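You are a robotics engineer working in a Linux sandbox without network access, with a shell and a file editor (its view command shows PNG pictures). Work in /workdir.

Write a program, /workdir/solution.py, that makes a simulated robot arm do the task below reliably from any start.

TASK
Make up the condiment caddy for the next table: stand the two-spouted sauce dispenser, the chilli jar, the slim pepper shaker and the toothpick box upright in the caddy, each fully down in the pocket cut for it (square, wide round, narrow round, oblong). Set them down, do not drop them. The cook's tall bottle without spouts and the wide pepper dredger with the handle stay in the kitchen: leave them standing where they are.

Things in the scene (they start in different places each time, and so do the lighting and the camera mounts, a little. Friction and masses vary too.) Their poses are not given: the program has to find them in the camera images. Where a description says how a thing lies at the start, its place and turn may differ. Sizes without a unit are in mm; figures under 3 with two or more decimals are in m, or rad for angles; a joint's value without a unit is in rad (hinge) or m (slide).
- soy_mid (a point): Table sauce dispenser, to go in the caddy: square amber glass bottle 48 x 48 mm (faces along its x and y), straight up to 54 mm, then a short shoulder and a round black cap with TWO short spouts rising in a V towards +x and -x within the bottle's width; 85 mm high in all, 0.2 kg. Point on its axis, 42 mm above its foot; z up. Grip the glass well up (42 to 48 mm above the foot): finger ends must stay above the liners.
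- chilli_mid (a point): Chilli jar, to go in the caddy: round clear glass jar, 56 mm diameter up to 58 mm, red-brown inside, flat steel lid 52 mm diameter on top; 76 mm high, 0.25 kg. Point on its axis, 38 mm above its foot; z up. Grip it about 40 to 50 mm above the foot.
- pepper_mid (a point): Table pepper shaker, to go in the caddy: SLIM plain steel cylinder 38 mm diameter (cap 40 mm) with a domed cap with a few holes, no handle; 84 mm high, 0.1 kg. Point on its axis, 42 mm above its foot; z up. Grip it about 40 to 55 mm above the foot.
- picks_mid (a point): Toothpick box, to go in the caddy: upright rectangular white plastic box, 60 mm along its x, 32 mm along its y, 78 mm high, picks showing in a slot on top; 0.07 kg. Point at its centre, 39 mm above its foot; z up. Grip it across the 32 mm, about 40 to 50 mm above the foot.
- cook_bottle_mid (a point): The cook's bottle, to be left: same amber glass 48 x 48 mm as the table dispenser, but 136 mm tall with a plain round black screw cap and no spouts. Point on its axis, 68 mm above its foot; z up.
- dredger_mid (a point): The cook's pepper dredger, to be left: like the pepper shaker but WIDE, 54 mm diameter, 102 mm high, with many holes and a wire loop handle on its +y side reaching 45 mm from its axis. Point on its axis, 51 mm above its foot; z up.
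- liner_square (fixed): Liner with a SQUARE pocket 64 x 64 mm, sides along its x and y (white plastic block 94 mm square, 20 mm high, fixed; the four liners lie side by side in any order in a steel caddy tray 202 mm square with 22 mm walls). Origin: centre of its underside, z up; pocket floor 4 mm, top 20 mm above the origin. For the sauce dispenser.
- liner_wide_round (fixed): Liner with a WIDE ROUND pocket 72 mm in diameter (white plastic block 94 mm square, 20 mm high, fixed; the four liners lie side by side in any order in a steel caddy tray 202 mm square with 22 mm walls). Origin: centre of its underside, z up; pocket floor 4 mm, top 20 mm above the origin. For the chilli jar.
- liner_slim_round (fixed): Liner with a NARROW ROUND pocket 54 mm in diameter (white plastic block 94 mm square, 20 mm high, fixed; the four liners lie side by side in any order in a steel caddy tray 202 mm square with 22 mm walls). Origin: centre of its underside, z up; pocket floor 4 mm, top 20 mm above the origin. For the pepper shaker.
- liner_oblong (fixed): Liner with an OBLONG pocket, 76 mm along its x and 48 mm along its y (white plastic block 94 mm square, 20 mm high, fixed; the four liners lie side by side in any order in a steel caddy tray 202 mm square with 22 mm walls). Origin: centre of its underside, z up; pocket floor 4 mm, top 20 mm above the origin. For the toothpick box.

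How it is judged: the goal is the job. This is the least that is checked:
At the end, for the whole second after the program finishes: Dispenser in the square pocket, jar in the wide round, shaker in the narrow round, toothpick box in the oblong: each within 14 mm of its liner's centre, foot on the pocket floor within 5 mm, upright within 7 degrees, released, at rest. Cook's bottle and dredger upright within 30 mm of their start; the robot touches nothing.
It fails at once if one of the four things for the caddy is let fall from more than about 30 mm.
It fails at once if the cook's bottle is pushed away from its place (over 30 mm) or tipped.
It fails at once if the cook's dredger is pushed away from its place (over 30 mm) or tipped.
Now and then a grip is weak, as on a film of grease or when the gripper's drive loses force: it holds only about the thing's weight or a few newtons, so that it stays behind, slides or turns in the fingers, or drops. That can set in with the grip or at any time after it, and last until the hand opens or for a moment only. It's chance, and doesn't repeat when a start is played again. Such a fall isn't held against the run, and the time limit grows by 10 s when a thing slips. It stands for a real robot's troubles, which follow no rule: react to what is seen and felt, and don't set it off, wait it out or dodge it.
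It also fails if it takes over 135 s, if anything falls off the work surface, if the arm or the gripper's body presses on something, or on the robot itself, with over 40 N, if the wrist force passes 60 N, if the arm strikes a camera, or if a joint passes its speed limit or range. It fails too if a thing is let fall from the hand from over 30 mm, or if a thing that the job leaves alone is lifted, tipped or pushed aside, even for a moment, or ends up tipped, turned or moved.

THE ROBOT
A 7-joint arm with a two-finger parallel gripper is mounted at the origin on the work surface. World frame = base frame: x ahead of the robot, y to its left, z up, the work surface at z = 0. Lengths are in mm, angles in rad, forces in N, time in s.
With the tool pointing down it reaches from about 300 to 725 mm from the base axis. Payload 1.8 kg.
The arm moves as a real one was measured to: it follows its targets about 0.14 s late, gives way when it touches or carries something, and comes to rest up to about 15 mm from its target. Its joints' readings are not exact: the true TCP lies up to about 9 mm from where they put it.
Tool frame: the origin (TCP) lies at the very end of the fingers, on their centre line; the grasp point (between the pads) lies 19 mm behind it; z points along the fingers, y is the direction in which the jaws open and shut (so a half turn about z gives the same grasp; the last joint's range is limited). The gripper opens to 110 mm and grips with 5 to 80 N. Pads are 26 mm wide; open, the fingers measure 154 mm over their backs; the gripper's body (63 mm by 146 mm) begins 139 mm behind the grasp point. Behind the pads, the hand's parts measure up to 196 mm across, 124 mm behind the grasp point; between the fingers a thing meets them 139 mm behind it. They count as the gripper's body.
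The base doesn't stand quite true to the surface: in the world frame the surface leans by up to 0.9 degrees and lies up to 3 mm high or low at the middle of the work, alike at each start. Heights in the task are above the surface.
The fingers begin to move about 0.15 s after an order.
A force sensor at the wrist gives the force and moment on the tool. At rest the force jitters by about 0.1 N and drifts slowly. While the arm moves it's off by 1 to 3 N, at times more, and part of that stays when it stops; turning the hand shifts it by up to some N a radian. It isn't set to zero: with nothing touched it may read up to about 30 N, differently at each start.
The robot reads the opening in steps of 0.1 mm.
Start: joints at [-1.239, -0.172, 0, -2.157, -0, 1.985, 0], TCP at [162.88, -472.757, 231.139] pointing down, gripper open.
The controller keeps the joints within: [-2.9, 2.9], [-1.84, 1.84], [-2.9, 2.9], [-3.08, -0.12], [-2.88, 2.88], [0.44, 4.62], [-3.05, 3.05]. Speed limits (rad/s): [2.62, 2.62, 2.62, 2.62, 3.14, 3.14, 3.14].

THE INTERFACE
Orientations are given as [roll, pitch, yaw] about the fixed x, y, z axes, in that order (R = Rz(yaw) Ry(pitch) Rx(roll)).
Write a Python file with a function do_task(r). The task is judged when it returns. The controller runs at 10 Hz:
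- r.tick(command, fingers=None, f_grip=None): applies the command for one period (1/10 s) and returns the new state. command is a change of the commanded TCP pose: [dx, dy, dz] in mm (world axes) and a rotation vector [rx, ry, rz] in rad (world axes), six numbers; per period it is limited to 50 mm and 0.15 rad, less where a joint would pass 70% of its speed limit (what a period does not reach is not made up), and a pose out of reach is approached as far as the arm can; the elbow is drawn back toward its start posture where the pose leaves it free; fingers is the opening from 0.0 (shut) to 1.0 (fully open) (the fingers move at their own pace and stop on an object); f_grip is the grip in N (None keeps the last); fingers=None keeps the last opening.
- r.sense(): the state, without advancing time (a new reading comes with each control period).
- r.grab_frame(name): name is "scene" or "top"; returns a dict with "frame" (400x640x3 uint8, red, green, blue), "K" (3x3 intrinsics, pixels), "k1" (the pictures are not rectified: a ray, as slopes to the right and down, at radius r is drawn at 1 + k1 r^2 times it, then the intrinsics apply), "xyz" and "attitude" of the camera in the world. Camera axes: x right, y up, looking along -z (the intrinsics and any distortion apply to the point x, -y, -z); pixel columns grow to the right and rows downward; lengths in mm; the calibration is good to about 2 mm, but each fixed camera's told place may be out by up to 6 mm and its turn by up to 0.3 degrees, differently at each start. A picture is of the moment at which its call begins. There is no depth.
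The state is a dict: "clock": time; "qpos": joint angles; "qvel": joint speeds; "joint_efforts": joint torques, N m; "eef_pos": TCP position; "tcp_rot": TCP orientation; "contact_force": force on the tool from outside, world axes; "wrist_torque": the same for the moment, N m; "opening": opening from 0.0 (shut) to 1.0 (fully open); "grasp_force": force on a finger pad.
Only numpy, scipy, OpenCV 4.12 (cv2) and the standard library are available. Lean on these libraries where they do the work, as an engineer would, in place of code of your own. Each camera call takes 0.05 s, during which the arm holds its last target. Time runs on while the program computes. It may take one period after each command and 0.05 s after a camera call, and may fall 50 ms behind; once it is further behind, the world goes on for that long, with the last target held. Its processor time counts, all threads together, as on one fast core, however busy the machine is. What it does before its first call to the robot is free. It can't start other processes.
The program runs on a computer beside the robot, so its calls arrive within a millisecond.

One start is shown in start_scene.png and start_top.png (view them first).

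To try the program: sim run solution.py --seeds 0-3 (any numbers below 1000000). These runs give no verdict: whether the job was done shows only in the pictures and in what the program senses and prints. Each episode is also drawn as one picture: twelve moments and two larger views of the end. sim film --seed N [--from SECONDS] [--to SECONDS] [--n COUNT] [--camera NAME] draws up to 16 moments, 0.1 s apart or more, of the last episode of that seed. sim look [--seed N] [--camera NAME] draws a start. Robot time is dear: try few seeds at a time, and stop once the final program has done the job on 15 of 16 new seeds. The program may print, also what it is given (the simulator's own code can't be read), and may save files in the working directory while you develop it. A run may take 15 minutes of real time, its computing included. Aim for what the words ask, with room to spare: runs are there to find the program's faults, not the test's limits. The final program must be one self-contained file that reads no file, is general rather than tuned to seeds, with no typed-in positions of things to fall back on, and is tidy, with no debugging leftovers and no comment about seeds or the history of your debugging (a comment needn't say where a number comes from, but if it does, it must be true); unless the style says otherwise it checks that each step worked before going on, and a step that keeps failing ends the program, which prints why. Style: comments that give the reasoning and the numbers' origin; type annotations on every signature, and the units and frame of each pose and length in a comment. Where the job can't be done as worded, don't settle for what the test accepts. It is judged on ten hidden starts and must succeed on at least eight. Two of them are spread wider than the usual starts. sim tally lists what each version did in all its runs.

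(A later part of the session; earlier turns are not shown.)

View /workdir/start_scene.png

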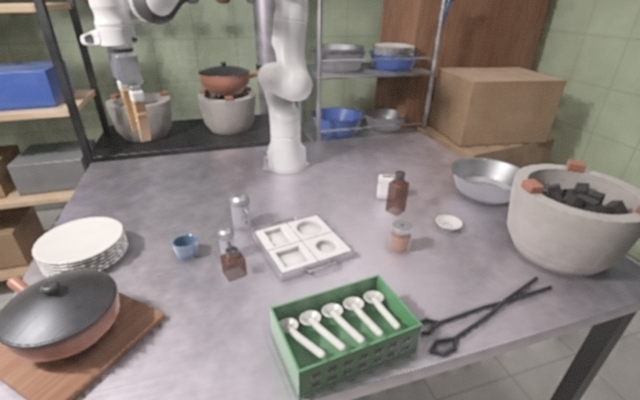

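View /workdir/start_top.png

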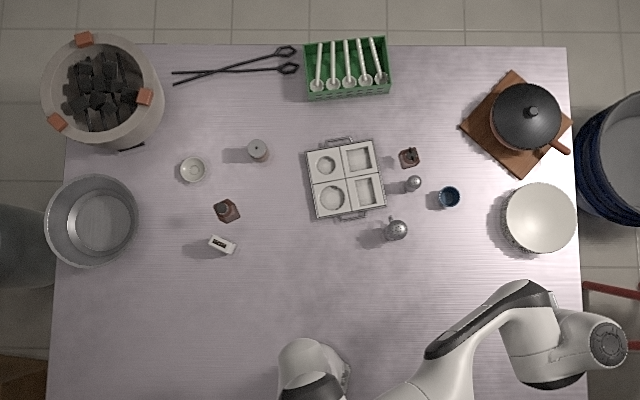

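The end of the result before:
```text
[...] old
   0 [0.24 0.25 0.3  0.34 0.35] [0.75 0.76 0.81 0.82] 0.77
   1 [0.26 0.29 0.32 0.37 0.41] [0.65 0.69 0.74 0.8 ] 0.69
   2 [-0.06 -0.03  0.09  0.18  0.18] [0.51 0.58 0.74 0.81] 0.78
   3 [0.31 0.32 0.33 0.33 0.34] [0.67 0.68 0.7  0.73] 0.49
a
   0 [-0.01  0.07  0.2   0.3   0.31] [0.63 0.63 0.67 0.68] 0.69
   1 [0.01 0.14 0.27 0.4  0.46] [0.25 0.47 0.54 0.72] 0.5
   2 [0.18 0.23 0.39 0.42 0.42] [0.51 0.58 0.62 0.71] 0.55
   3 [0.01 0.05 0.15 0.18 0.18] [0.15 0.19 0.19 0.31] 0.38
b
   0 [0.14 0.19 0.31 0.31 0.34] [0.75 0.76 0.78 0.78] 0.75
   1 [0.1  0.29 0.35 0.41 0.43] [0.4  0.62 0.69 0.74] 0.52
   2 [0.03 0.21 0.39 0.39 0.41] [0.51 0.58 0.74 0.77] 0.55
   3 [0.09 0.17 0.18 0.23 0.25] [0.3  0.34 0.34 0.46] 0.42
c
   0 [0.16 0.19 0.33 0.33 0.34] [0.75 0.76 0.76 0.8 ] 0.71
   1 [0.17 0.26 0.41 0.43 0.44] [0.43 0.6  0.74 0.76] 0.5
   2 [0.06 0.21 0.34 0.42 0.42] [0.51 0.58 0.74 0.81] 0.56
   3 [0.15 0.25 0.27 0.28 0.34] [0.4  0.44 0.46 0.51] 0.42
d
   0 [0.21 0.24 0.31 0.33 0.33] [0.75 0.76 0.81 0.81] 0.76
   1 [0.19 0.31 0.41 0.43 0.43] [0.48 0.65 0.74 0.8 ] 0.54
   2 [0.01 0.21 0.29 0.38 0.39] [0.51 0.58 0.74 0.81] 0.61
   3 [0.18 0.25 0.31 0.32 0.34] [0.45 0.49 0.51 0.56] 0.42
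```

```bash
cd /workdir; python3 - <<'E'
s=open('solution.py').read()
a="""        for names, count, least in GROUPS:
            things.update(assign({name: options(name, count) for name in names}, least))
        return things
"""
b="""        found: dict[str, list[Find]] = {}
        for names, count, least in GROUPS:
            found = {name: options(name, count) for name in names}
            things.update(assign(found, least))
        # In flat light the dredger scores as little as 0.5, and spoons or rims up to 0.8. Unless it
        # shows clearly, every place where it might be is kept as a thing for the hand to avoid.
        if "dredger" not in things or things["dredger"].score < 0.9:
            for i, rival in enumerate(sorted(found["dredger"], key=lambda find: -find.score)):
                if rival.score > 0.4 and allowed("dredger", rival.pose):
                    things[f"possible dredger {i}"] = rival
        return things
"""
assert a in s
open('solution.py','w').write(s.replace(a,b))
E
cp solution.py v.py; python3 - <<'E'
import pickle,numpy as np,tv,v as V
from multiprocessing import Pool
R=pickle.load(open('data/dr.pkl','rb'));D=tv.allsets()+pickle.load(open('data/l310.pkl','rb'))
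def run(i):
    e=V.Eyes(tv.Fake(D[i]));e.look();c=e.find_caddy();P=e.find_pockets(c)
    e.add_landmark(V.CADDY,c,22,9);e.calibration.solve();F=e.find_things(c)
    txt=str([(*f.pose[:2].round().astype(int).tolist(),round(f.score,2),round(min(V.apart(f.pose,F[n].pose) for n in V.POCKETS))) for k,f in F.items() if 'dredger' in k])
    L=V.Layout(e.calibration,c,P,F,e.clutter_map([*F.values(),V.Find(V.CADDY,c)]))
    for _ in range(4):
        n,t,p=L.next_move();txt+=f'\n     {n} yaw {t.yaw:.2f} w {t.width} gap {t.gap:.0f}/{p.gap:.0f} risk {t.risk:.2f}/{p.risk:.2f}';F[n]=V.Find(V.SHAPES[n],P[n])
    return txt
I=[i for i,(o,F) in enumerate(R) if F['dredger'][1]<.9]
for i,t in zip(I,Pool(4).map(run,I)):print(i,t)
E
```

```text
23 [(378, -256, 0.81, 402), (801, -80, np.float32(0.62), 375), (795, 12, 0.61, 294), (813, -139, np.float32(0.48), 433)]
     chilli yaw 2.88 w 56 gap 13/13 risk 0.00/0.00
     soy yaw 1.22 w 48 gap 13/13 risk 0.00/0.00
     picks yaw 0.61 w 32 gap 13/13 risk 0.00/0.00
     pepper yaw 2.62 w 40 gap 13/13 risk 0.00/0.01
25 [(440, 278, 0.81, 130), (784, 7, 0.49, 344), (796, -80, np.float32(0.42), 422)]
     chilli yaw 1.83 w 56 gap 12/13 risk 0.01/0.00
     soy yaw 1.43 w 48 gap 13/13 risk 0.01/0.00
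     pepper yaw 0.52 w 40 gap 13/13 risk 0.00/0.00
     picks yaw 0.47 w 32 gap 13/10 risk 0.00/0.03
26 [(586, -219, 0.85, 270), (796, 0, np.float32(0.62), 358), (797, -136, np.float32(0.61), 472)]
     chilli yaw 0.26 w 56 gap 13/13 risk 0.00/0.00
     pepper yaw 1.31 w 40 gap 8/13 risk 0.02/0.00
     picks yaw 1.14 w 32 gap 13/13 risk 0.00/0.00
     soy yaw 1.97 w 48 gap 13/13 risk 0.00/0.02
33 [(445, -232, 0.88, 162), (786, -42, 0.55, 337), (796, -134, 0.48, 276), (556, 175, 0.42, 85)]
     picks yaw 0.47 w 32 gap 8/13 risk 0.15/0.00
     soy yaw 2.08 w 48 gap 13/13 risk 0.01/0.00
     pepper yaw 1.31 w 40 gap 13/13 risk 0.00/0.00
     chilli yaw 1.83 w 56 gap 13/10 risk 0.00/0.04
45 [(802, 2, 0.54, 283), (796, -135, 0.54, 236), (452, -400, 0.51, 81)]
     chilli yaw 0.79 w 56 gap 12/13 risk 0.02/0.00
     soy yaw 1.45 w 48 gap 13/13 risk 0.00/0.00
     picks yaw 0.75 w 32 gap 13/13 risk 0.00/0.00
     pepper yaw 1.57 w 40 gap 9/13 risk 0.03/0.01
65 [(388, 282, 0.74, 84), (790, 12, np.float32(0.5), 305)]
     picks yaw 1.52 w 32 gap 13/13 risk 0.00/0.00
     chilli yaw 2.36 w 56 gap 13/13 risk 0.01/0.00
     soy yaw 2.36 w 48 gap 13/13 risk 0.00/0.00
     pepper yaw 2.36 w 40 gap 12/12 risk 0.00/0.02
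97 [(621, -411, np.float32(0.89), 124), (796, -135, np.float32(0.67), 246), (782, 3, 0.62, 341), (254, 561, 0.43, 344)]
     soy yaw 2.02 w 48 gap 8/13 risk 0.03/0.00
     chilli yaw 1.31 w 56 gap 13/13 risk 0.00/0.00
     picks yaw 1.29 w 32 gap 13/13 risk 0.00/0.00
     pepper yaw 2.09 w 40 gap 13/13 risk 0.00/0.01
107 [(612, -360, 0.88, 234), (788, 3, 0.66, 325), (798, -134, 0.65, 296), (264, 540, 0.45, 274), (328, 228, 0.42, 58)]
     chilli yaw 1.05 w 56 gap 5/13 risk 100.39/0.00
     soy yaw 1.85 w 48 gap 13/13 risk 0.00/0.00
     picks yaw 1.41 w 32 gap 9/13 risk 0.01/0.00
     pepper yaw 2.09 w 40 gap 13/13 risk 0.00/0.01
120 [(539, -223, 0.88, 117), (806, 3, 0.59, 201), (342, 548, 0.47, 342)]
     pepper yaw 0.00 w 40 gap 13/13 risk 0.00/0.00
     chilli yaw 1.83 w 56 gap 13/13 risk 0.00/0.00
     picks yaw 1.31 w 32 gap 13/13 risk 0.00/0.00
     soy yaw 1.22 w 48 gap 13/13 risk 0.00/0.02
124 [(633, 382, 0.84, 252), (788, 3, 0.74, 328), (792, -133, np.float32(0.63), 280), (798, -79, np.float32(0.41), 300), (536, 538, 0.41, 246)]
     picks yaw 0.73 w 32 gap 13/13 risk 0.00/0.00
     chilli yaw 0.52 w 56 gap 13/13 risk 0.00/0.00
     soy yaw 2.97 w 48 gap 6/13 risk 0.16/0.00
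     pepper yaw 2.36 w 40 gap 13/12 risk 0.00/0.02
132 [(793, 12, 0.64, 374), (434, 402, 0.58, 93), (784, -42, np.float32(0.47), 338), (809, -138, np.float32(0.46), 327)]
     pepper yaw 0.52 w 40 gap 13/13 risk 0.00/0.00
     soy yaw 2.76 w 48 gap 13/13 risk 0.00/0.00
     chilli yaw 1.31 w 56 gap 8/13 risk 0.14/0.00
     picks yaw 1.71 w 32 gap 13/10 risk 0.00/0.03
```

```bash
cd /workdir; python3 - <<'E'
s=open('solution.py').read()
a=s[s.index("        found: dict[str, list[Find]] = {}\n"):s.index("        return things\n\n    def has_slid")]
b="""        found: dict[str, list[Find]] = {}
        for names, count, least in GROUPS:
            found = {name: options(name, count) for name in names}
            things.update(assign(found, least))
        # In flat light the dredger scores as little as 0.5, and spoons in a basket up to 0.8. Unless
        # it shows clearly, every place that scores above a shadow is kept for the hand to avoid.
        if "dredger" not in things or things["dredger"].score < 0.9:
            for i, rival in enumerate(sorted(found["dredger"], key=lambda find: -find.score)):
                if rival.score > SHADOW_SCORE and allowed("dredger", rival.pose):
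                    things[f"possible dredger {i}"] = rival
        return things
"""
s=s.replace(a+"        return things\n",b)
a=s[s.index("# The things by how boldly"):s.index("\n\nclass Eyes")]
b='''SHADOW_SCORE = 0.45  # the most that bare table and shadows scored in trial pictures
# The things by how boldly they show: names, candidates tried for each, and the least score that counts.
# The bold things scored 1.2 or more in trial pictures.
GROUPS = ((("soy", "cook_bottle", "picks", "cup"), 5, 0.9),
          (("chilli", "pepper", "dredger", "dish"), 20, SHADOW_SCORE))
'''
s=s.replace(a,b)
open('solution.py','w').write(s)
E
grep -n -A8 'SHADOW_SCORE = ' solution.py; grep -n -B8 -A4 'possible dredger' solution.py; cat knock.py; sim run solution.py --seeds 310 | grep -v drawn; sim tally | tail -1
```

```text
392:SHADOW_SCORE = 0.45  # the most that bare table and shadows scored in trial pictures
393-# The things by how boldly they show: names, candidates tried for each, and the least score that counts.
394-# The bold things scored 1.2 or more in trial pictures.
395-GROUPS = ((("soy", "cook_bottle", "picks", "cup"), 5, 0.9),
396-          (("chilli", "pepper", "dredger", "dish"), 20, SHADOW_SCORE))
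397-
398-
399-class Eyes:
400-    """Finds things on the table in the latest pair of pictures."""
559-        for names, count, least in GROUPS:
560-            found = {name: options(name, count) for name in names}
561-            things.update(assign(found, least))
562-        # In flat light the dredger scores as little as 0.5, and spoons in a basket up to 0.8. Unless
563-        # it shows clearly, every place that scores above a shadow is kept for the hand to avoid.
564-        if "dredger" not in things or things["dredger"].score < 0.9:
565-            for i, rival in enumerate(sorted(found["dredger"], key=lambda find: -find.score)):
566-                if rival.score > SHADOW_SCORE and allowed("dredger", rival.pose):
567:                    things[f"possible dredger {i}"] = rival
568-        return things
569-
570-    def has_slid(self, shape: Shape, foot: Array, yaw: float, fingers: Array) -> bool:
571-        """Whether the scene camera sees a held thing hang well below `foot` (mm, world).

# dev only: lay an item over before starting, to exercise the recovery
_run=Job.run
def _knock(self):
    arm,L,point=self.arm,self.layout,self.calibration.on_table
    name,spot,yaw,axis=KNOCK[int(self.calibration.told['top'].xyz[0]*1000)%100000]
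    f=L.things[name];g=max((g for g in L.grasps(name,f.pose,L.others(name)) if g.width==f.shape.size[1]),key=lambda g:g.merit)
    arm.jaws=g.width+2*g.gap;arm.move(point(f.pose[:2],SAFE_HEIGHT),pointing_down(half_turns_off(g.yaw)));arm.settle(10,10)
    arm.move(point(f.pose[:2],100));arm.settle(4,10);self.lift(name,g,150)
    spot=np.array(spot,float);R=pointing_down(yaw)*Rotation.from_rotvec(axis)
    arm.move(point(spot,170),R);arm.settle(10,10);arm.move(point(spot,55));arm.lower_until_touch(12);arm.jaws=100.;self.in_hand=None;arm.hold(6)
    print('laid at',arm.state['clock']);self.review(None);_run(self)
Job.run=_knock
KNOCK={46464:('picks',(400,-250),1.0,(.6,0,0)),73026:('soy',(560,190),1.,(0,.8,0)),44277:('pepper',(480,80),.3,(0,-.6,0)),63041:('chilli',(470,60),1.,(0,.85,0))}
seed 310: ran (74.01 s, 6.11 s of it while the program computed)
  peaks (forces smoothed over 0.04 s; joint_speed as a share of its limit): {'wrist_N': 7.56, 'joint_speed': 0.53}
  printed:
    All four items stand in their pockets.
1 run
version 10, solution.py as it stands: 1 runs, on seeds 310; peak wrist force 8 N, highest fall 0 mm, largest shift of a thing to be left alone 0 mm
```

```bash
cd /workdir; python3 - <<'E'
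import pickle
R=pickle.load(open('data/dr.pkl','rb'))
for n in('soy','cook_bottle','picks','cup'):print(n,sorted(round(float(F[n][1]),2) for o,F in R)[:5])
E
cat > knock2.py <<'E'

# dev only
_run=Job.run
def _knock(self):
    arm,L,point=self.arm,self.layout,self.calibration.on_table
    if int(self.calibration.told['top'].xyz[0]*1000)%100000!=73026:
        n=[0];old=self.check_hold
        def ch():
            old()
            if self.in_hand and apart(arm.tcp,L.things[self.in_hand].pose)>110 and n[0]<1: n[0]+=1;print(arm.state['clock']);raise Setback('staged')
        self.check_hold=ch
        return _run(self)
    name,spot,yaw,axis='soy',(560,190),1.,(0,.8,0)
    f=L.things[name];g=min(L.grasps(name,f.pose,L.others(name)),key=lambda g:g.risk)
    arm.jaws=g.width+2*g.gap;arm.move(point(f.pose[:2],SAFE_HEIGHT),pointing_down(half_turns_off(g.yaw)));arm.settle(10,10)
    arm.move(point(f.pose[:2],100));arm.settle(4,10);self.lift(name,g,150)
    spot=np.array(spot,float);R=pointing_down(yaw)*Rotation.from_rotvec(axis)
    arm.move(point(spot,170),R);arm.settle(10,10);arm.move(point(spot,55));arm.lower_until_touch(12);arm.jaws=100.;self.in_hand=None;arm.hold(6)
    print('laid at',arm.state['clock']);self.review(None);print(L.things[name].shape.lying,L.things[name].pose);_run(self)
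Job.run=_knock
E
cat solution.py wrap.py knock2.py > dev.py; sim run dev.py --seeds 2-3; sim tally | tail -1
```

```text
soy [2.04, 2.07, 2.1, 2.17, 2.18]
cook_bottle [2.15, 2.25, 2.27, 2.28, 2.31]
picks [1.17, 1.23, 1.24, 1.26, 1.32]
cup [1.46, 1.47, 1.58, 1.62, 1.65]
seed 2: ran (89.03 s, 8.88 s of it while the program computed)
  peaks (forces smoothed over 0.04 s; joint_speed as a share of its limit): {'wrist_N': 7.71, 'joint_speed': 0.54}
  printed:
    22.3833
    Looking again: staged
    All four items stand in their pockets.
    log 44277
seed 3: ran (112.08 s, 9.13 s of it while the program computed)
  peaks (forces smoothed over 0.04 s; joint_speed as a share of its limit): {'wrist_N': 7.98, 'joint_speed': 0.61}
  printed:
    laid at 27.575
    True [543.7        160.7          4.13961824   0.        ]
    All four items stand in their pockets.
    log 73026
seed 2 drawn, picture: /workdir/pics/film_41_2.png
seed 3 drawn, picture: /workdir/pics/film_41_3.png
2 run
version 11, dev.py: 2 runs, on seeds 2-3; peak wrist force 8 N, highest fall 2 mm, largest shift of a thing to be left alone 0 mm
```

View /workdir/pics/film_41_3.png

View /workdir/pics/film_41_2.png

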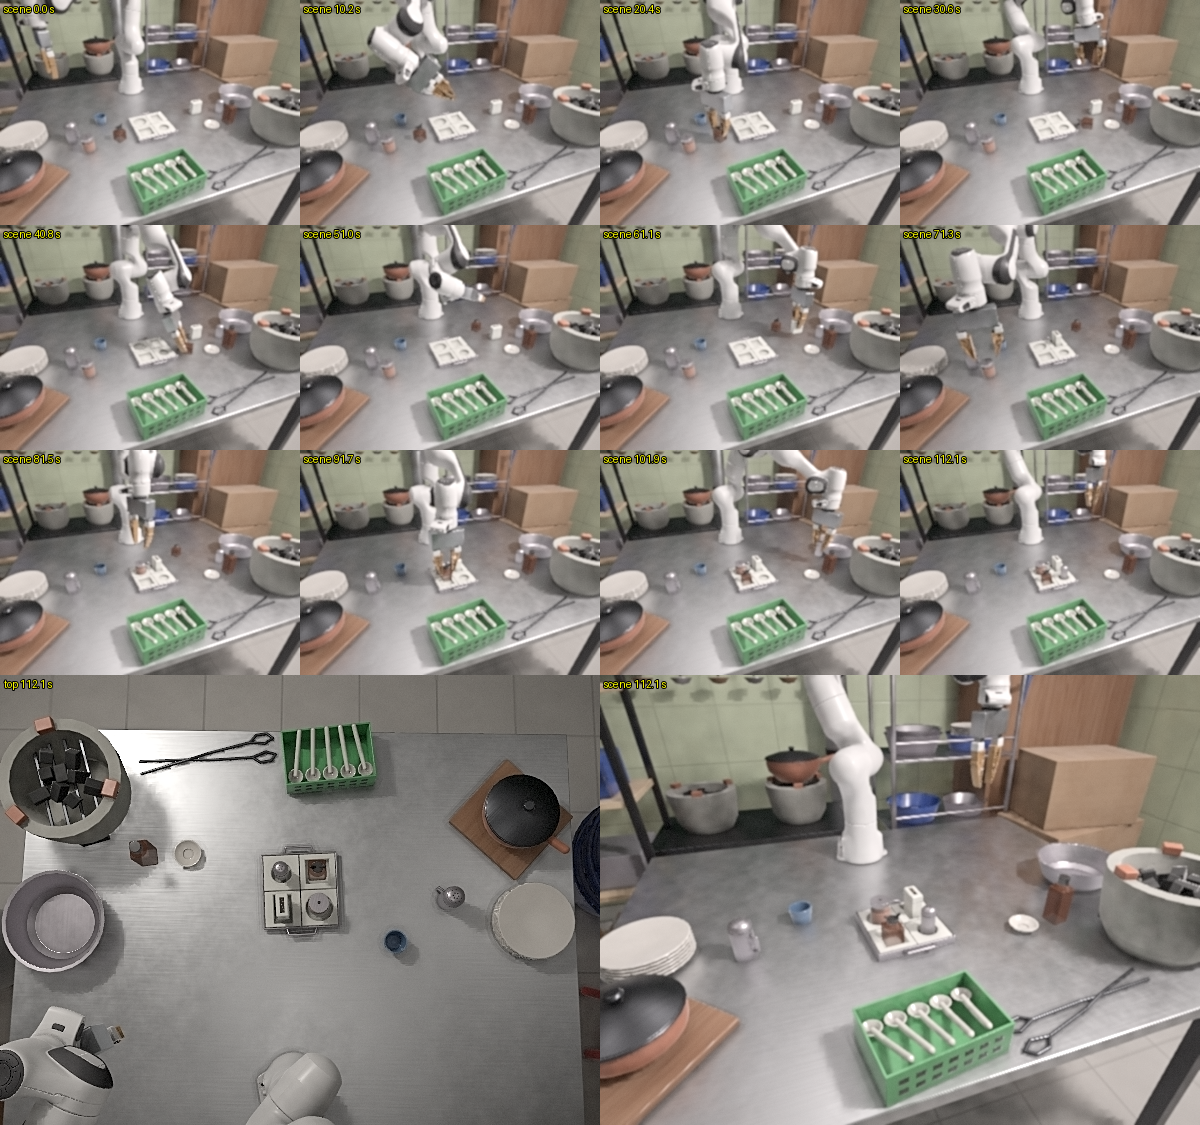

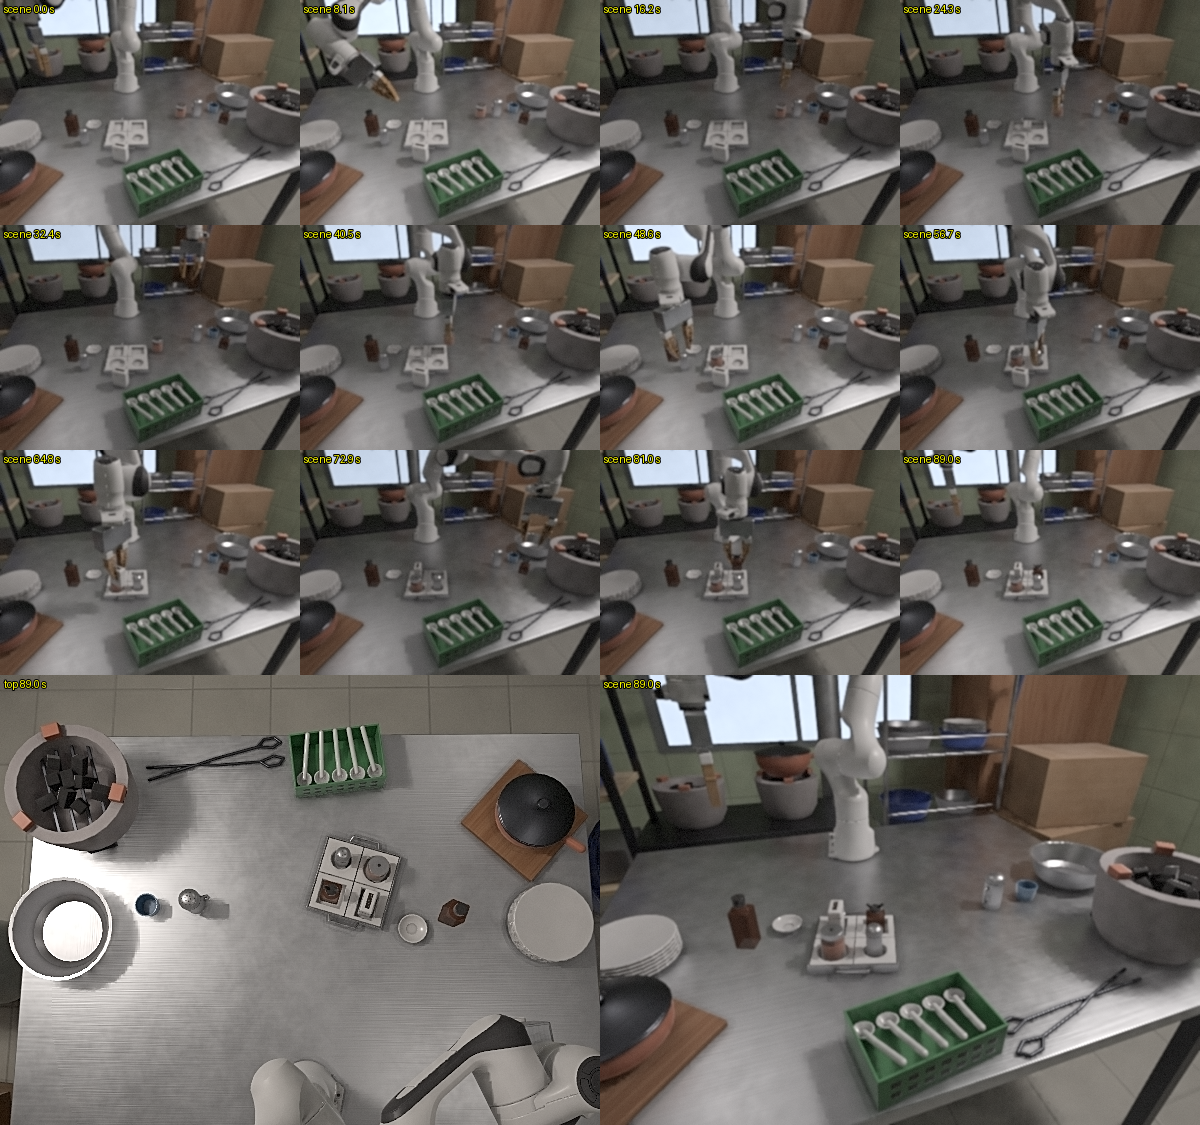

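```bash
cd /workdir; sed -i 's/^SHADOW_SCORE = 0.45 .*/SHADOW_SCORE = 0.45  # bare table and shadows scored up to about this in trial pictures/; s/^# The bold things scored 1.2 or more in trial pictures./# The bold things scored over 1.1 in trial pictures./' solution.py; awk 'length>120' solution.py; md5sum solution.py; sim run solution.py --seeds 312-315 | grep -v drawn; python3 ends.py 312 313 314 315; sim tally | tail -1
```

View /workdir/e.png

```text
efd692c48f64c247c1376bcbf19003be  solution.py
seed 312: ran (68.49 s, 6.29 s of it while the program computed)
  peaks (forces smoothed over 0.04 s; joint_speed as a share of its limit): {'wrist_N': 5.11, 'joint_speed': 0.59}
  printed:
    All four items stand in their pockets.
seed 313: ran (77.61 s, 6.31 s of it while the program computed)
  peaks (forces smoothed over 0.04 s; joint_speed as a share of its limit): {'wrist_N': 6.43, 'joint_speed': 0.6}
  printed:
    Gripping again: the grip on picks went weak
    Gripping again: the grip on picks went weak
    All four items stand in their pockets.
seed 314: ran (69.88 s, 6.28 s of it while the program computed)
  peaks (forces smoothed over 0.04 s; joint_speed as a share of its limit): {'wrist_N': 6.79, 'joint_speed': 0.55}
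  printed:
    All four items stand in their pockets.
seed 315: ran (70.15 s, 5.95 s of it while the program computed)
  peaks (forces smoothed over 0.04 s; joint_speed as a share of its limit): {'wrist_N': 7.38, 'joint_speed': 0.56}
  printed:
    All four items stand in their pockets.
4 run
version 12, solution.py as it stands: 4 runs, on seeds 312-315; peak wrist force 7 N, highest fall 0 mm, largest shift of a thing to be left alone 0 mm
```

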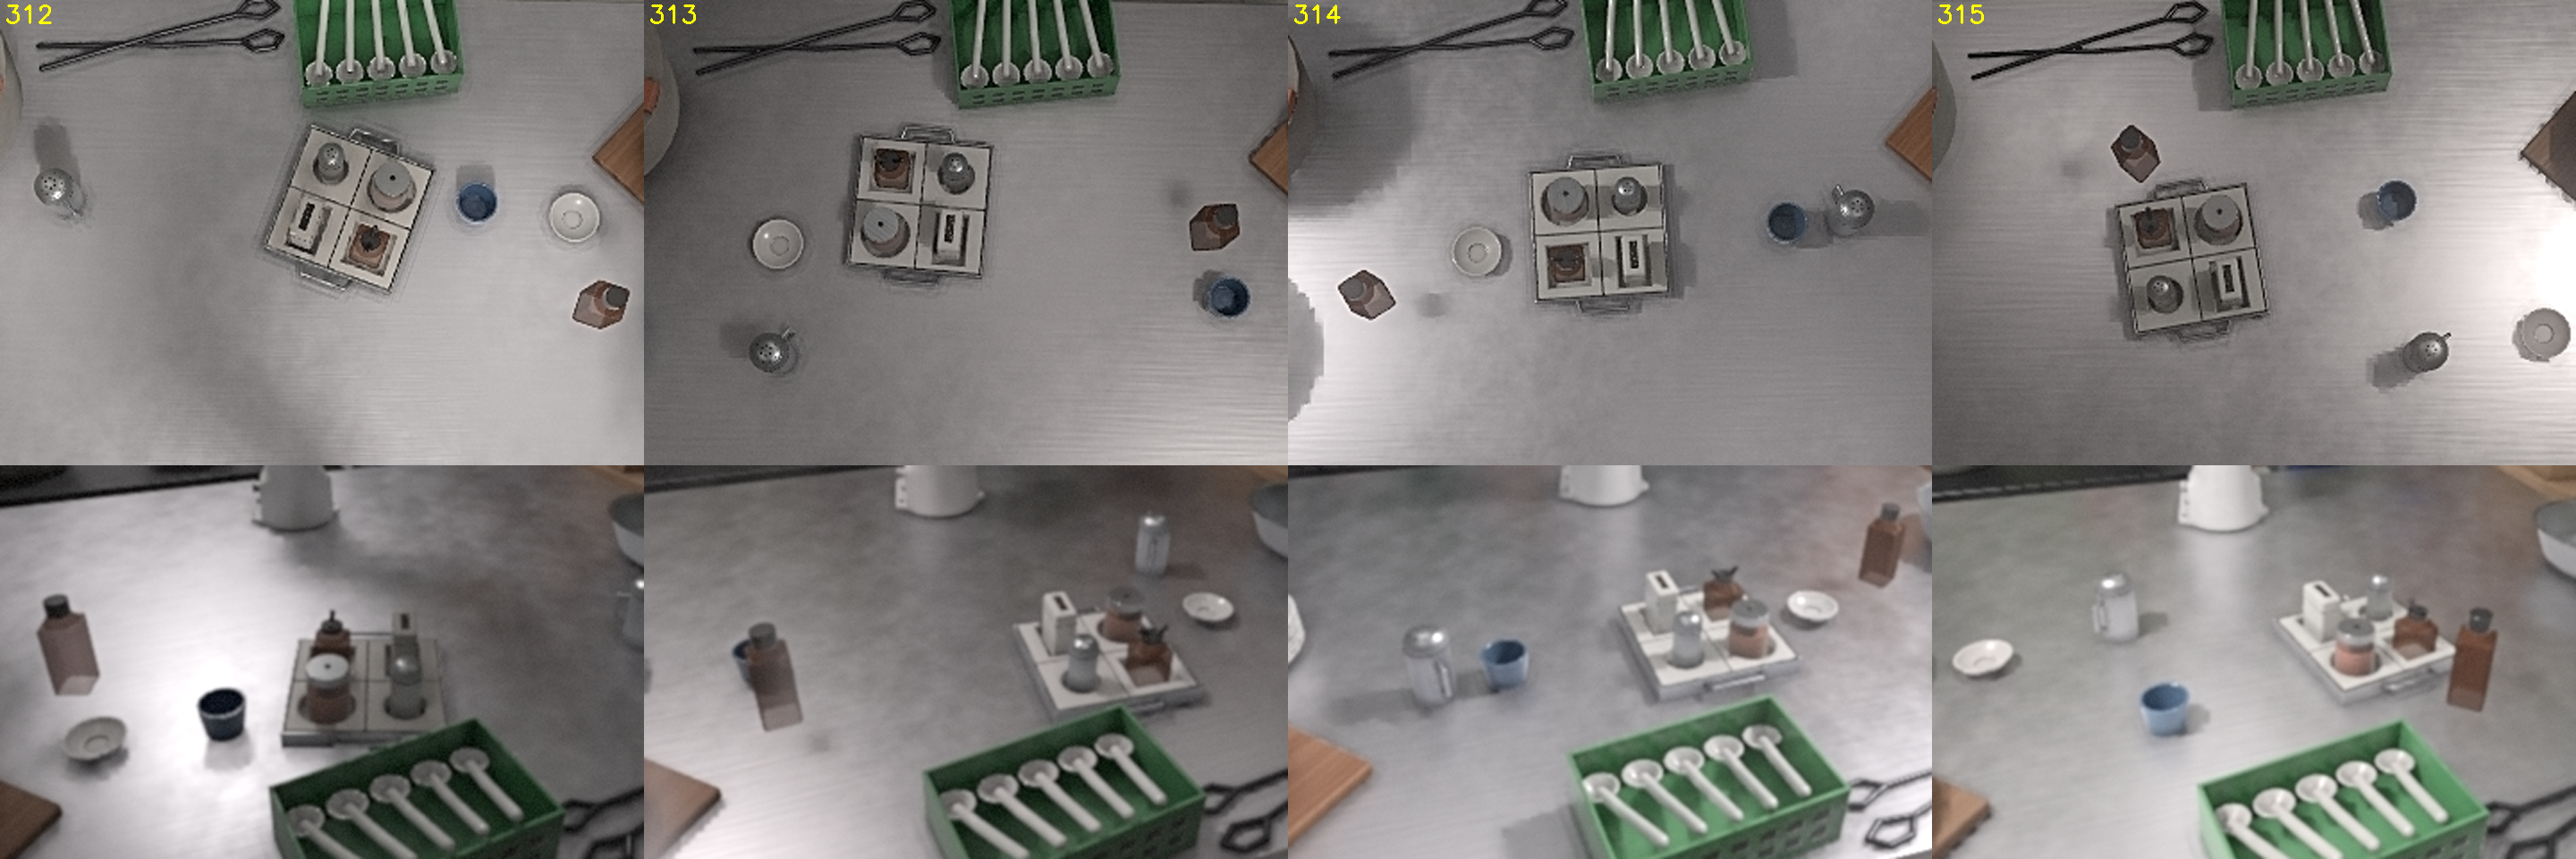

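```bash
cd /workdir; sim run solution.py --seeds 316-319 | grep -v drawn; python3 ends.py 316 317 318 319; sim tally | tail -1
```

View /workdir/e.png

```text
seed 316: ran (69.88 s, 6.38 s of it while the program computed)
  peaks (forces smoothed over 0.04 s; joint_speed as a share of its limit): {'wrist_N': 6.84, 'joint_speed': 0.53}
  printed:
    All four items stand in their pockets.
seed 317: ran (70.81 s, 6.21 s of it while the program computed)
  peaks (forces smoothed over 0.04 s; joint_speed as a share of its limit): {'wrist_N': 9.21, 'joint_speed': 0.52}
  printed:
    All four items stand in their pockets.
seed 318: ran (72.69 s, 6.29 s of it while the program computed)
  peaks (forces smoothed over 0.04 s; joint_speed as a share of its limit): {'wrist_N': 6.45, 'joint_speed': 0.45}
  printed:
    All four items stand in their pockets.
seed 319: ran (71.99 s, 6.29 s of it while the program computed)
  peaks (forces smoothed over 0.04 s; joint_speed as a share of its limit): {'wrist_N': 7.23, 'joint_speed': 0.49}
  printed:
    All four items stand in their pockets.
4 run
version 12, solution.py as it stands: 8 runs, on seeds 312-319; peak wrist force 9 N, highest fall 0 mm, largest shift of a thing to be left alone 0 mm
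```

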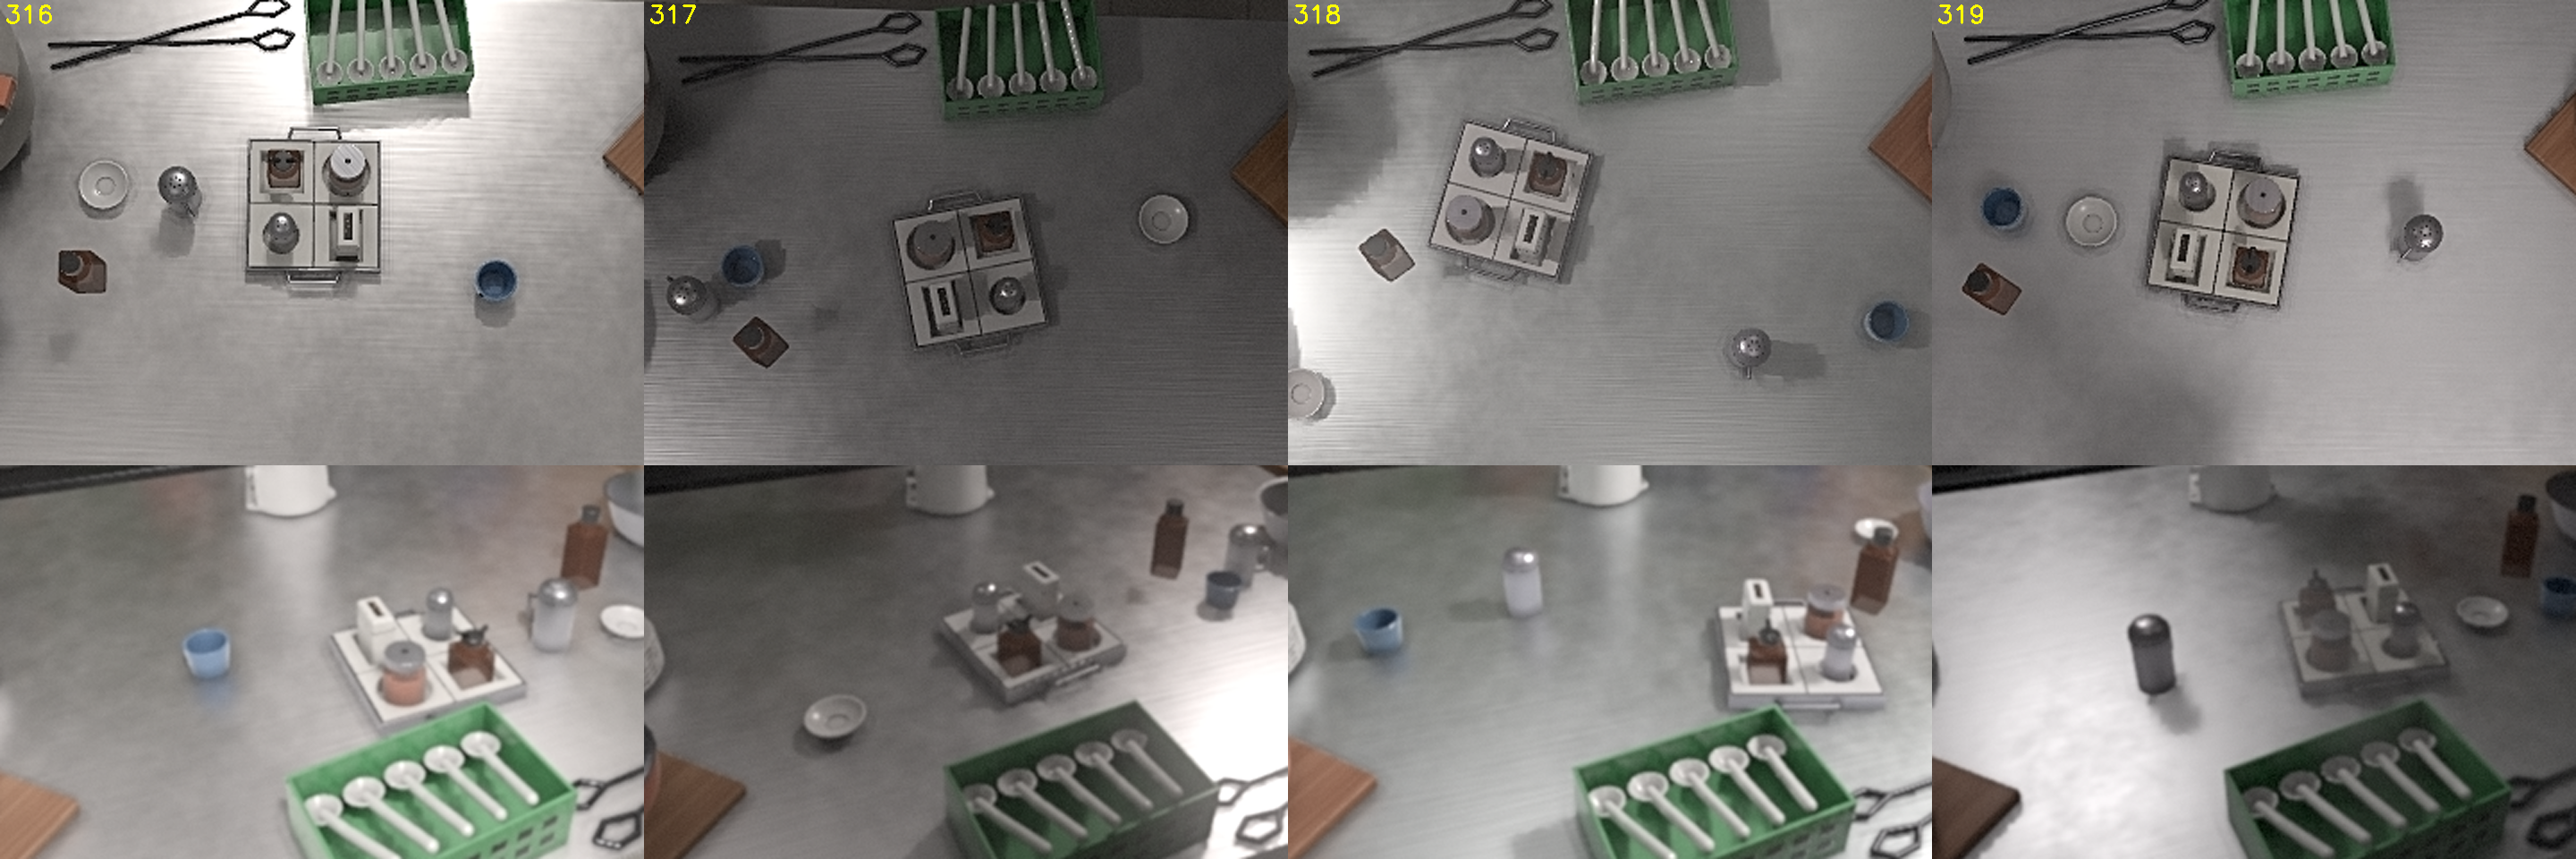

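```bash
cd /workdir; sim run solution.py --seeds 320-323 | grep -v drawn; python3 ends.py 320 321 322 323; sim tally | tail -1
```

View /workdir/e.png

```text
seed 320: ran (70.34 s, 6.24 s of it while the program computed)
  peaks (forces smoothed over 0.04 s; joint_speed as a share of its limit): {'wrist_N': 6.82, 'joint_speed': 0.54}
  printed:
    All four items stand in their pockets.
seed 321: ran (71.92 s, 6.12 s of it while the program computed)
  peaks (forces smoothed over 0.04 s; joint_speed as a share of its limit): {'wrist_N': 8.95, 'joint_speed': 0.5}
  printed:
    All four items stand in their pockets.
seed 322: ran (71.36 s, 6.16 s of it while the program computed)
  peaks (forces smoothed over 0.04 s; joint_speed as a share of its limit): {'wrist_N': 7.64, 'joint_speed': 0.45}
  printed:
    All four items stand in their pockets.
seed 323: ran (70.67 s, 5.97 s of it while the program computed)
  peaks (forces smoothed over 0.04 s; joint_speed as a share of its limit): {'wrist_N': 8.1, 'joint_speed': 0.47}
  printed:
    All four items stand in their pockets.
4 run
version 12, solution.py as it stands: 12 runs, on seeds 312-323; peak wrist force 9 N, highest fall 0 mm, largest shift of a thing to be left alone 0 mm
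```

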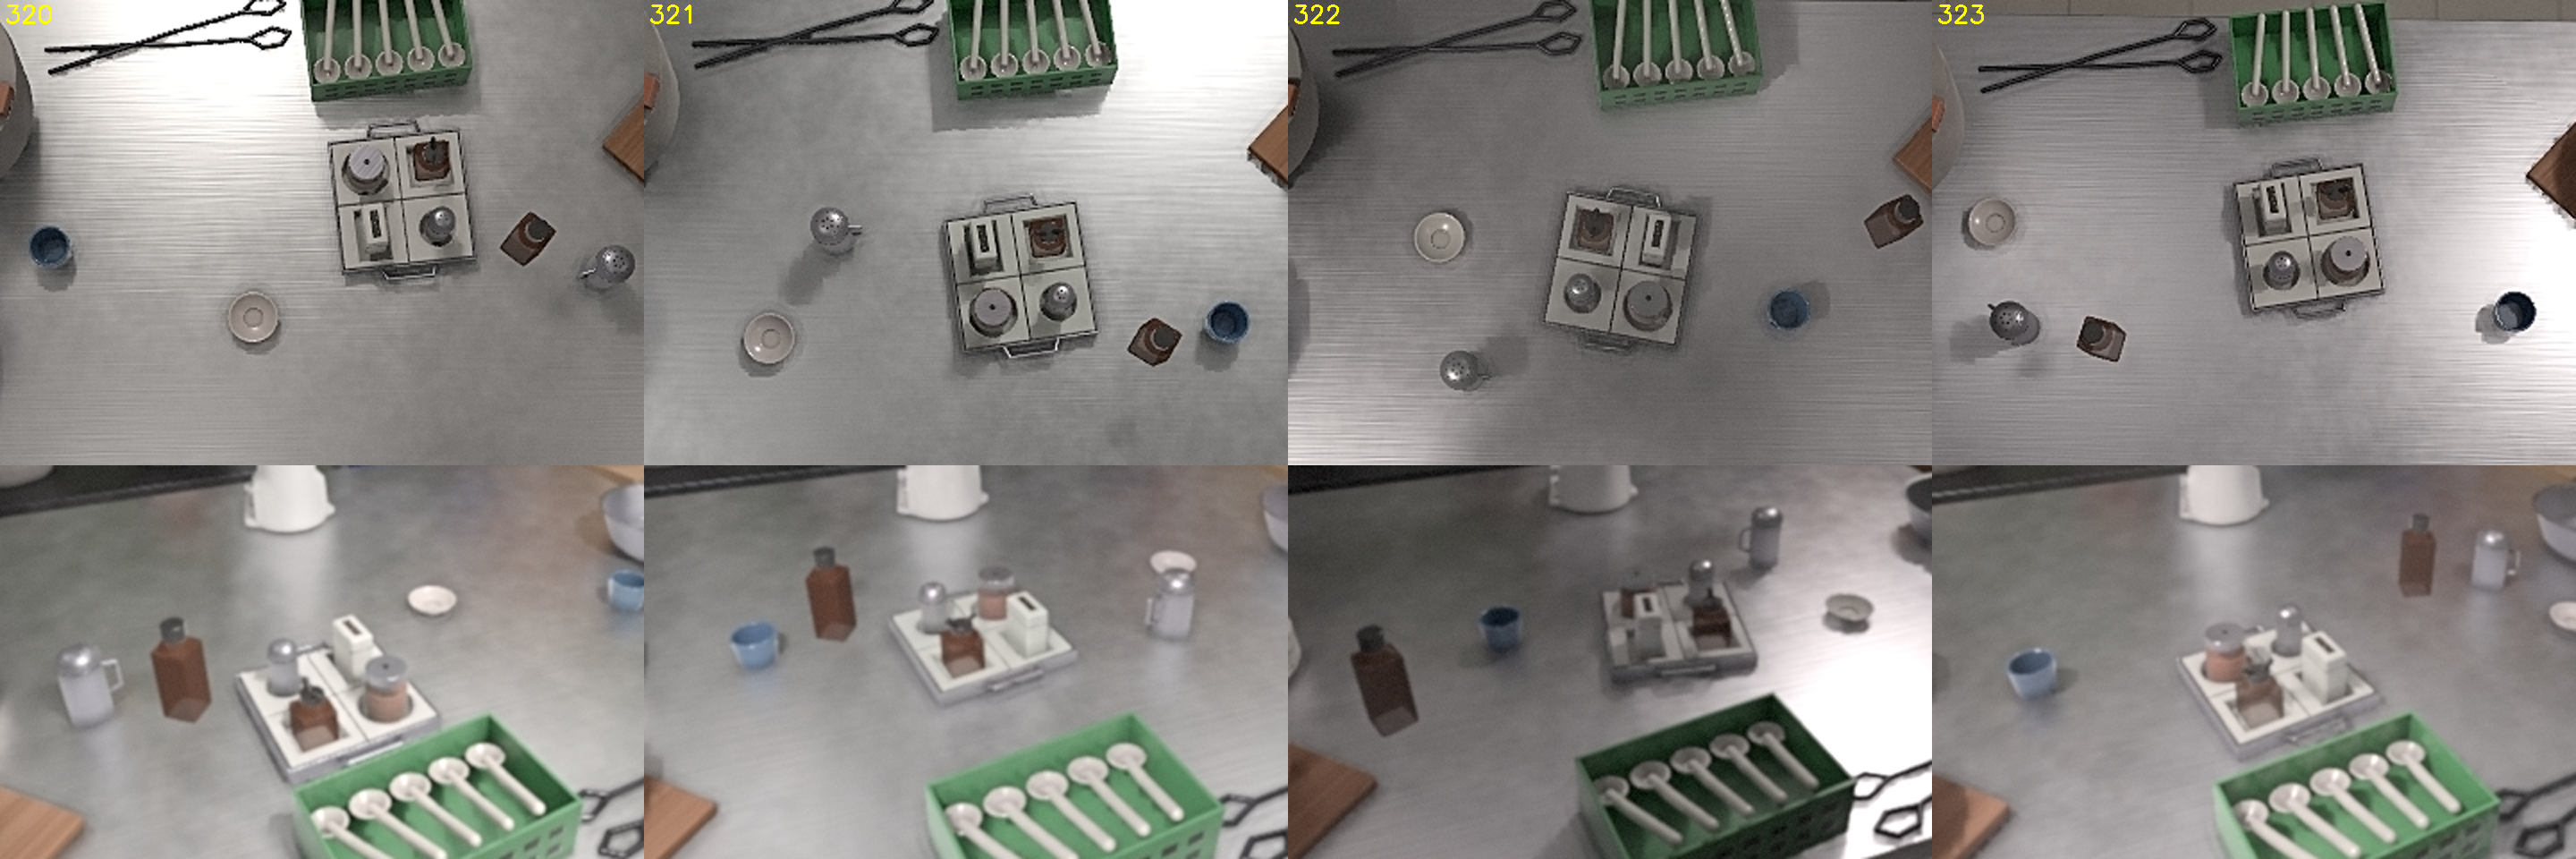

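```bash
cd /workdir; sim run solution.py --seeds 324-327 | grep -v drawn; python3 ends.py 324 325 326 327; sim tally | tail -4; md5sum solution.py; grep -n -i 'seed\|open(\|pickle' solution.py
```

View /workdir/e.png

```text
seed 324: ran (71.83 s, 6.33 s of it while the program computed)
  peaks (forces smoothed over 0.04 s; joint_speed as a share of its limit): {'wrist_N': 6.11, 'joint_speed': 0.45}
  printed:
    All four items stand in their pockets.
seed 325: ran (76.93 s, 6.22 s of it while the program computed)
  peaks (forces smoothed over 0.04 s; joint_speed as a share of its limit): {'wrist_N': 8.4, 'joint_speed': 0.45}
  printed:
    Gripping again: the grip on pepper went weak
    All four items stand in their pockets.
seed 326: ran (69.04 s, 6.24 s of it while the program computed)
  peaks (forces smoothed over 0.04 s; joint_speed as a share of its limit): {'wrist_N': 5.95, 'joint_speed': 0.7}
  printed:
    All four items stand in their pockets.
seed 327: ran (73.68 s, 6.18 s of it while the program computed)
  peaks (forces smoothed over 0.04 s; joint_speed as a share of its limit): {'wrist_N': 7.72, 'joint_speed': 0.54}
  printed:
    All four items stand in their pockets.
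4 run
version 9, solution.py: 12 runs, on seeds 300-311; peak wrist force 8 N, highest fall 0 mm, largest shift of a thing to be left alone 7 mm
version 10, solution.py: 1 runs, on seeds 310; peak wrist force 8 N, highest fall 0 mm, largest shift of a thing to be left alone 0 mm
version 11, dev.py: 2 runs, on seeds 2-3; peak wrist force 8 N, highest fall 2 mm, largest shift of a thing to be left alone 0 mm
version 12, solution.py as it stands: 16 runs, on seeds 312-327; peak wrist force 9 N, highest fall 0 mm, largest shift of a thing to be left alone 0 mm
efd692c48f64c247c1376bcbf19003be  solution.py
```

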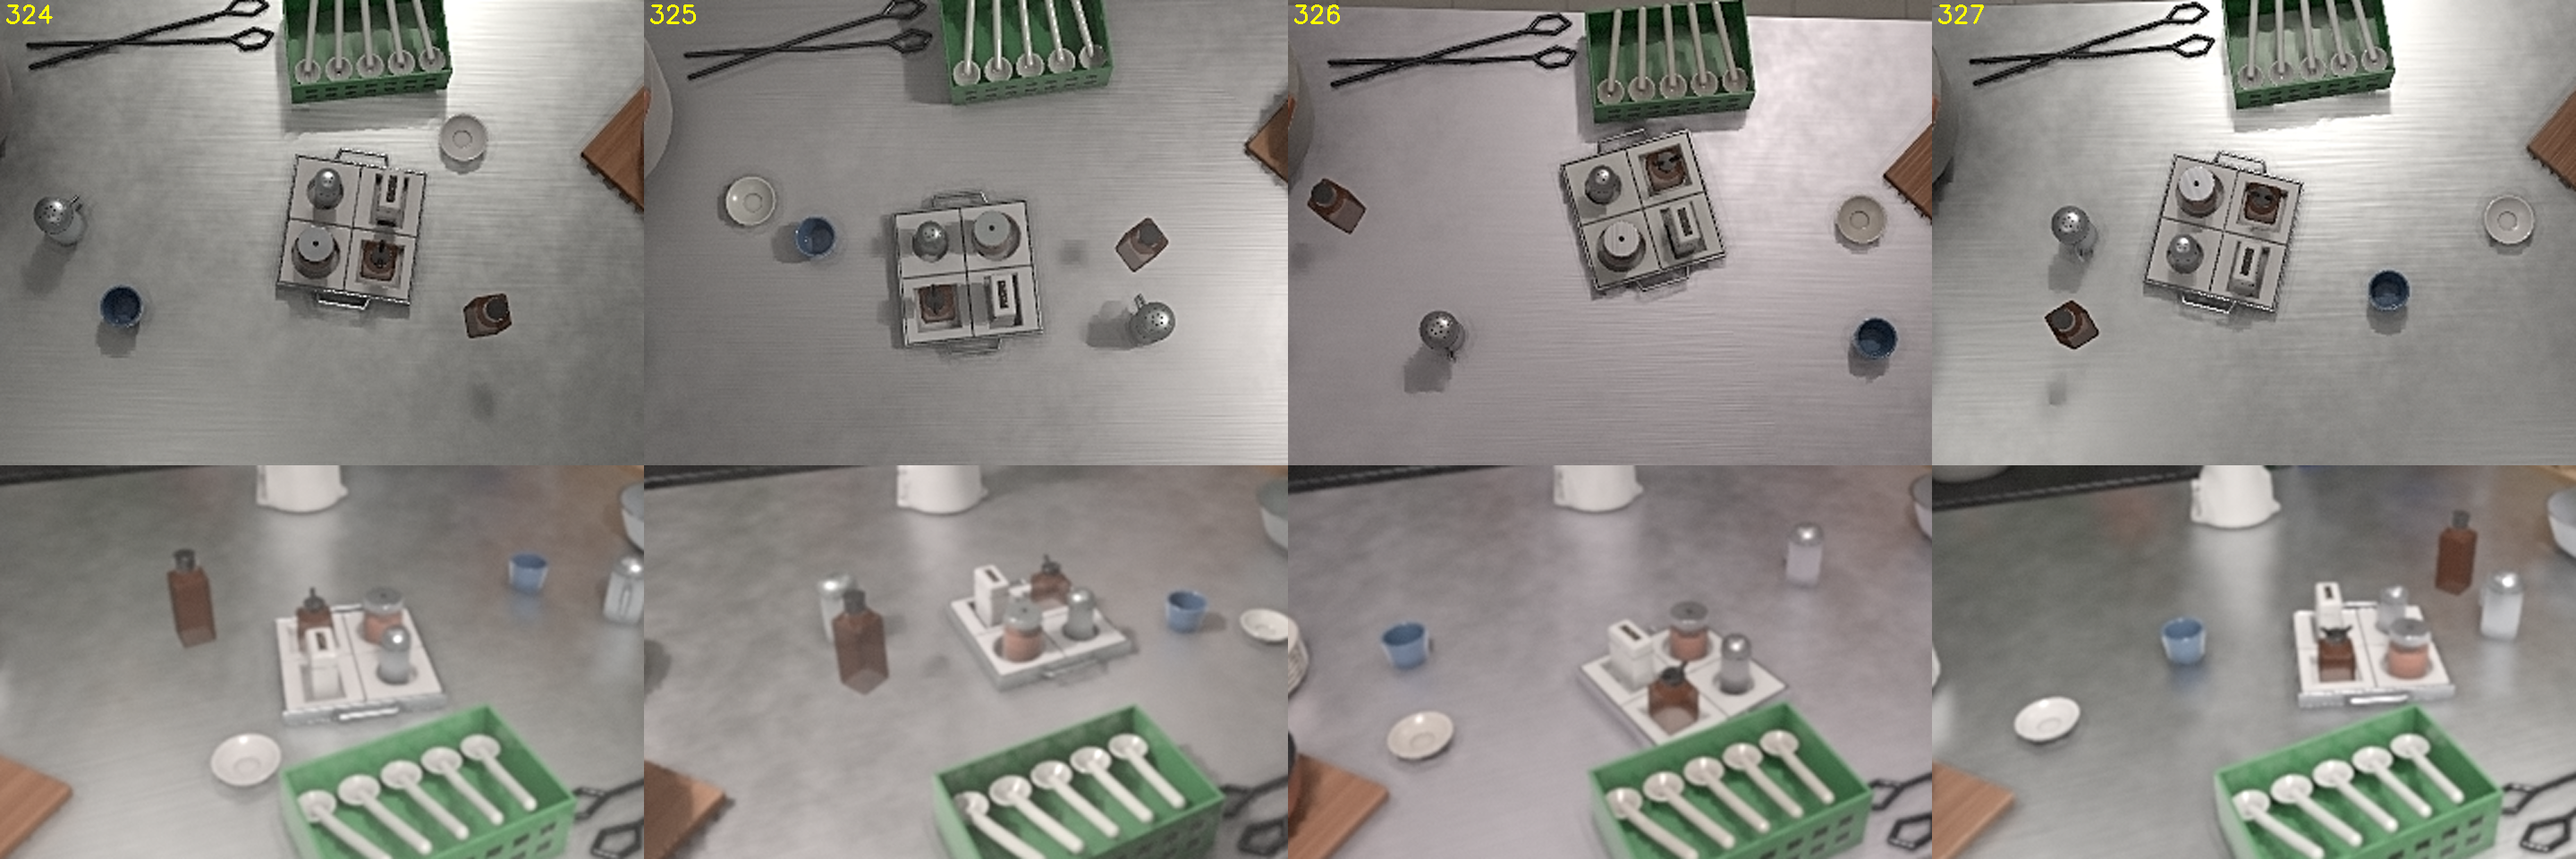

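```bash
cd /workdir; python3 -c "
import cv2,numpy as np
a=cv2.imread('e.png')[:,1440:2160]
cv2.imwrite('t.png',np.hstack([cv2.resize(x,None,fx=3,fy=3,interpolation=cv2.INTER_CUBIC) for x in (a[110:350,280:520],a[640:880,310:570])]))"
```

View /workdir/t.png

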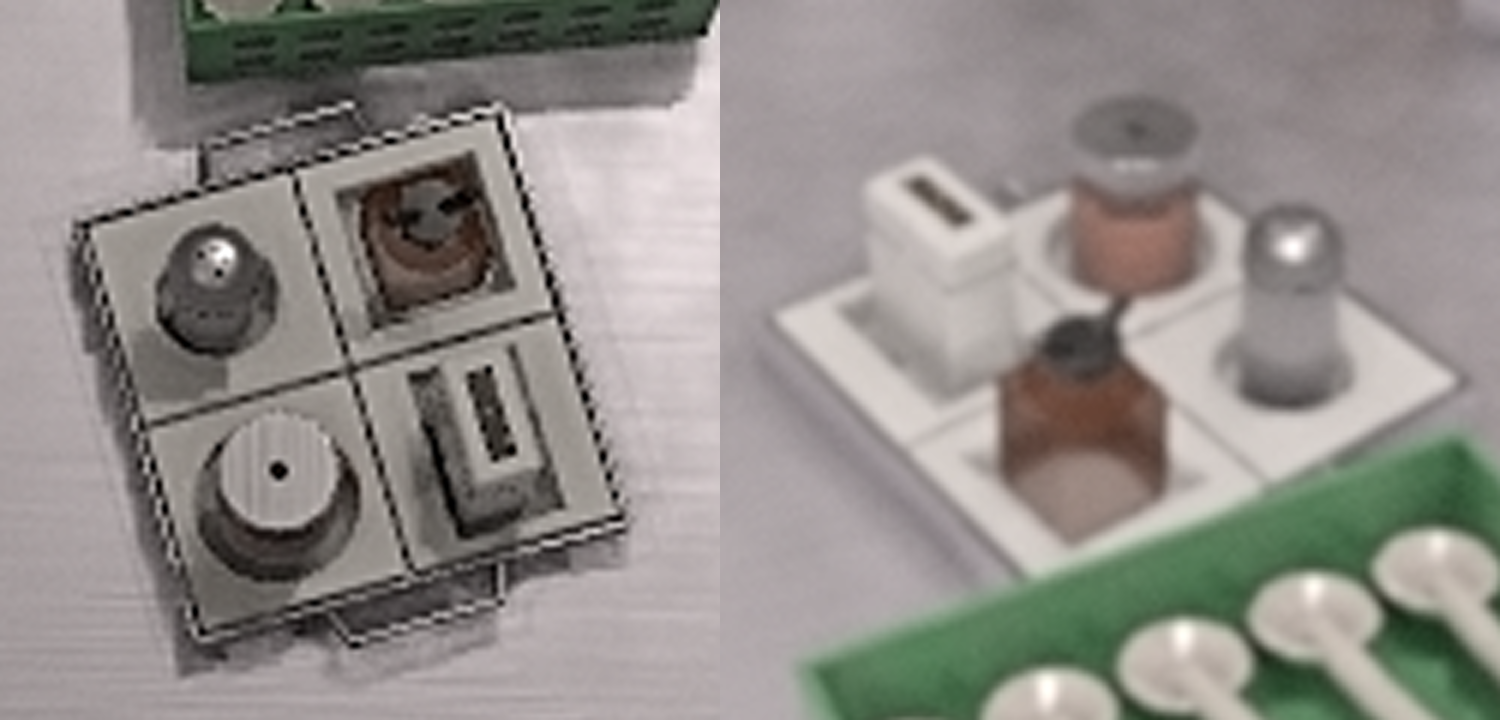

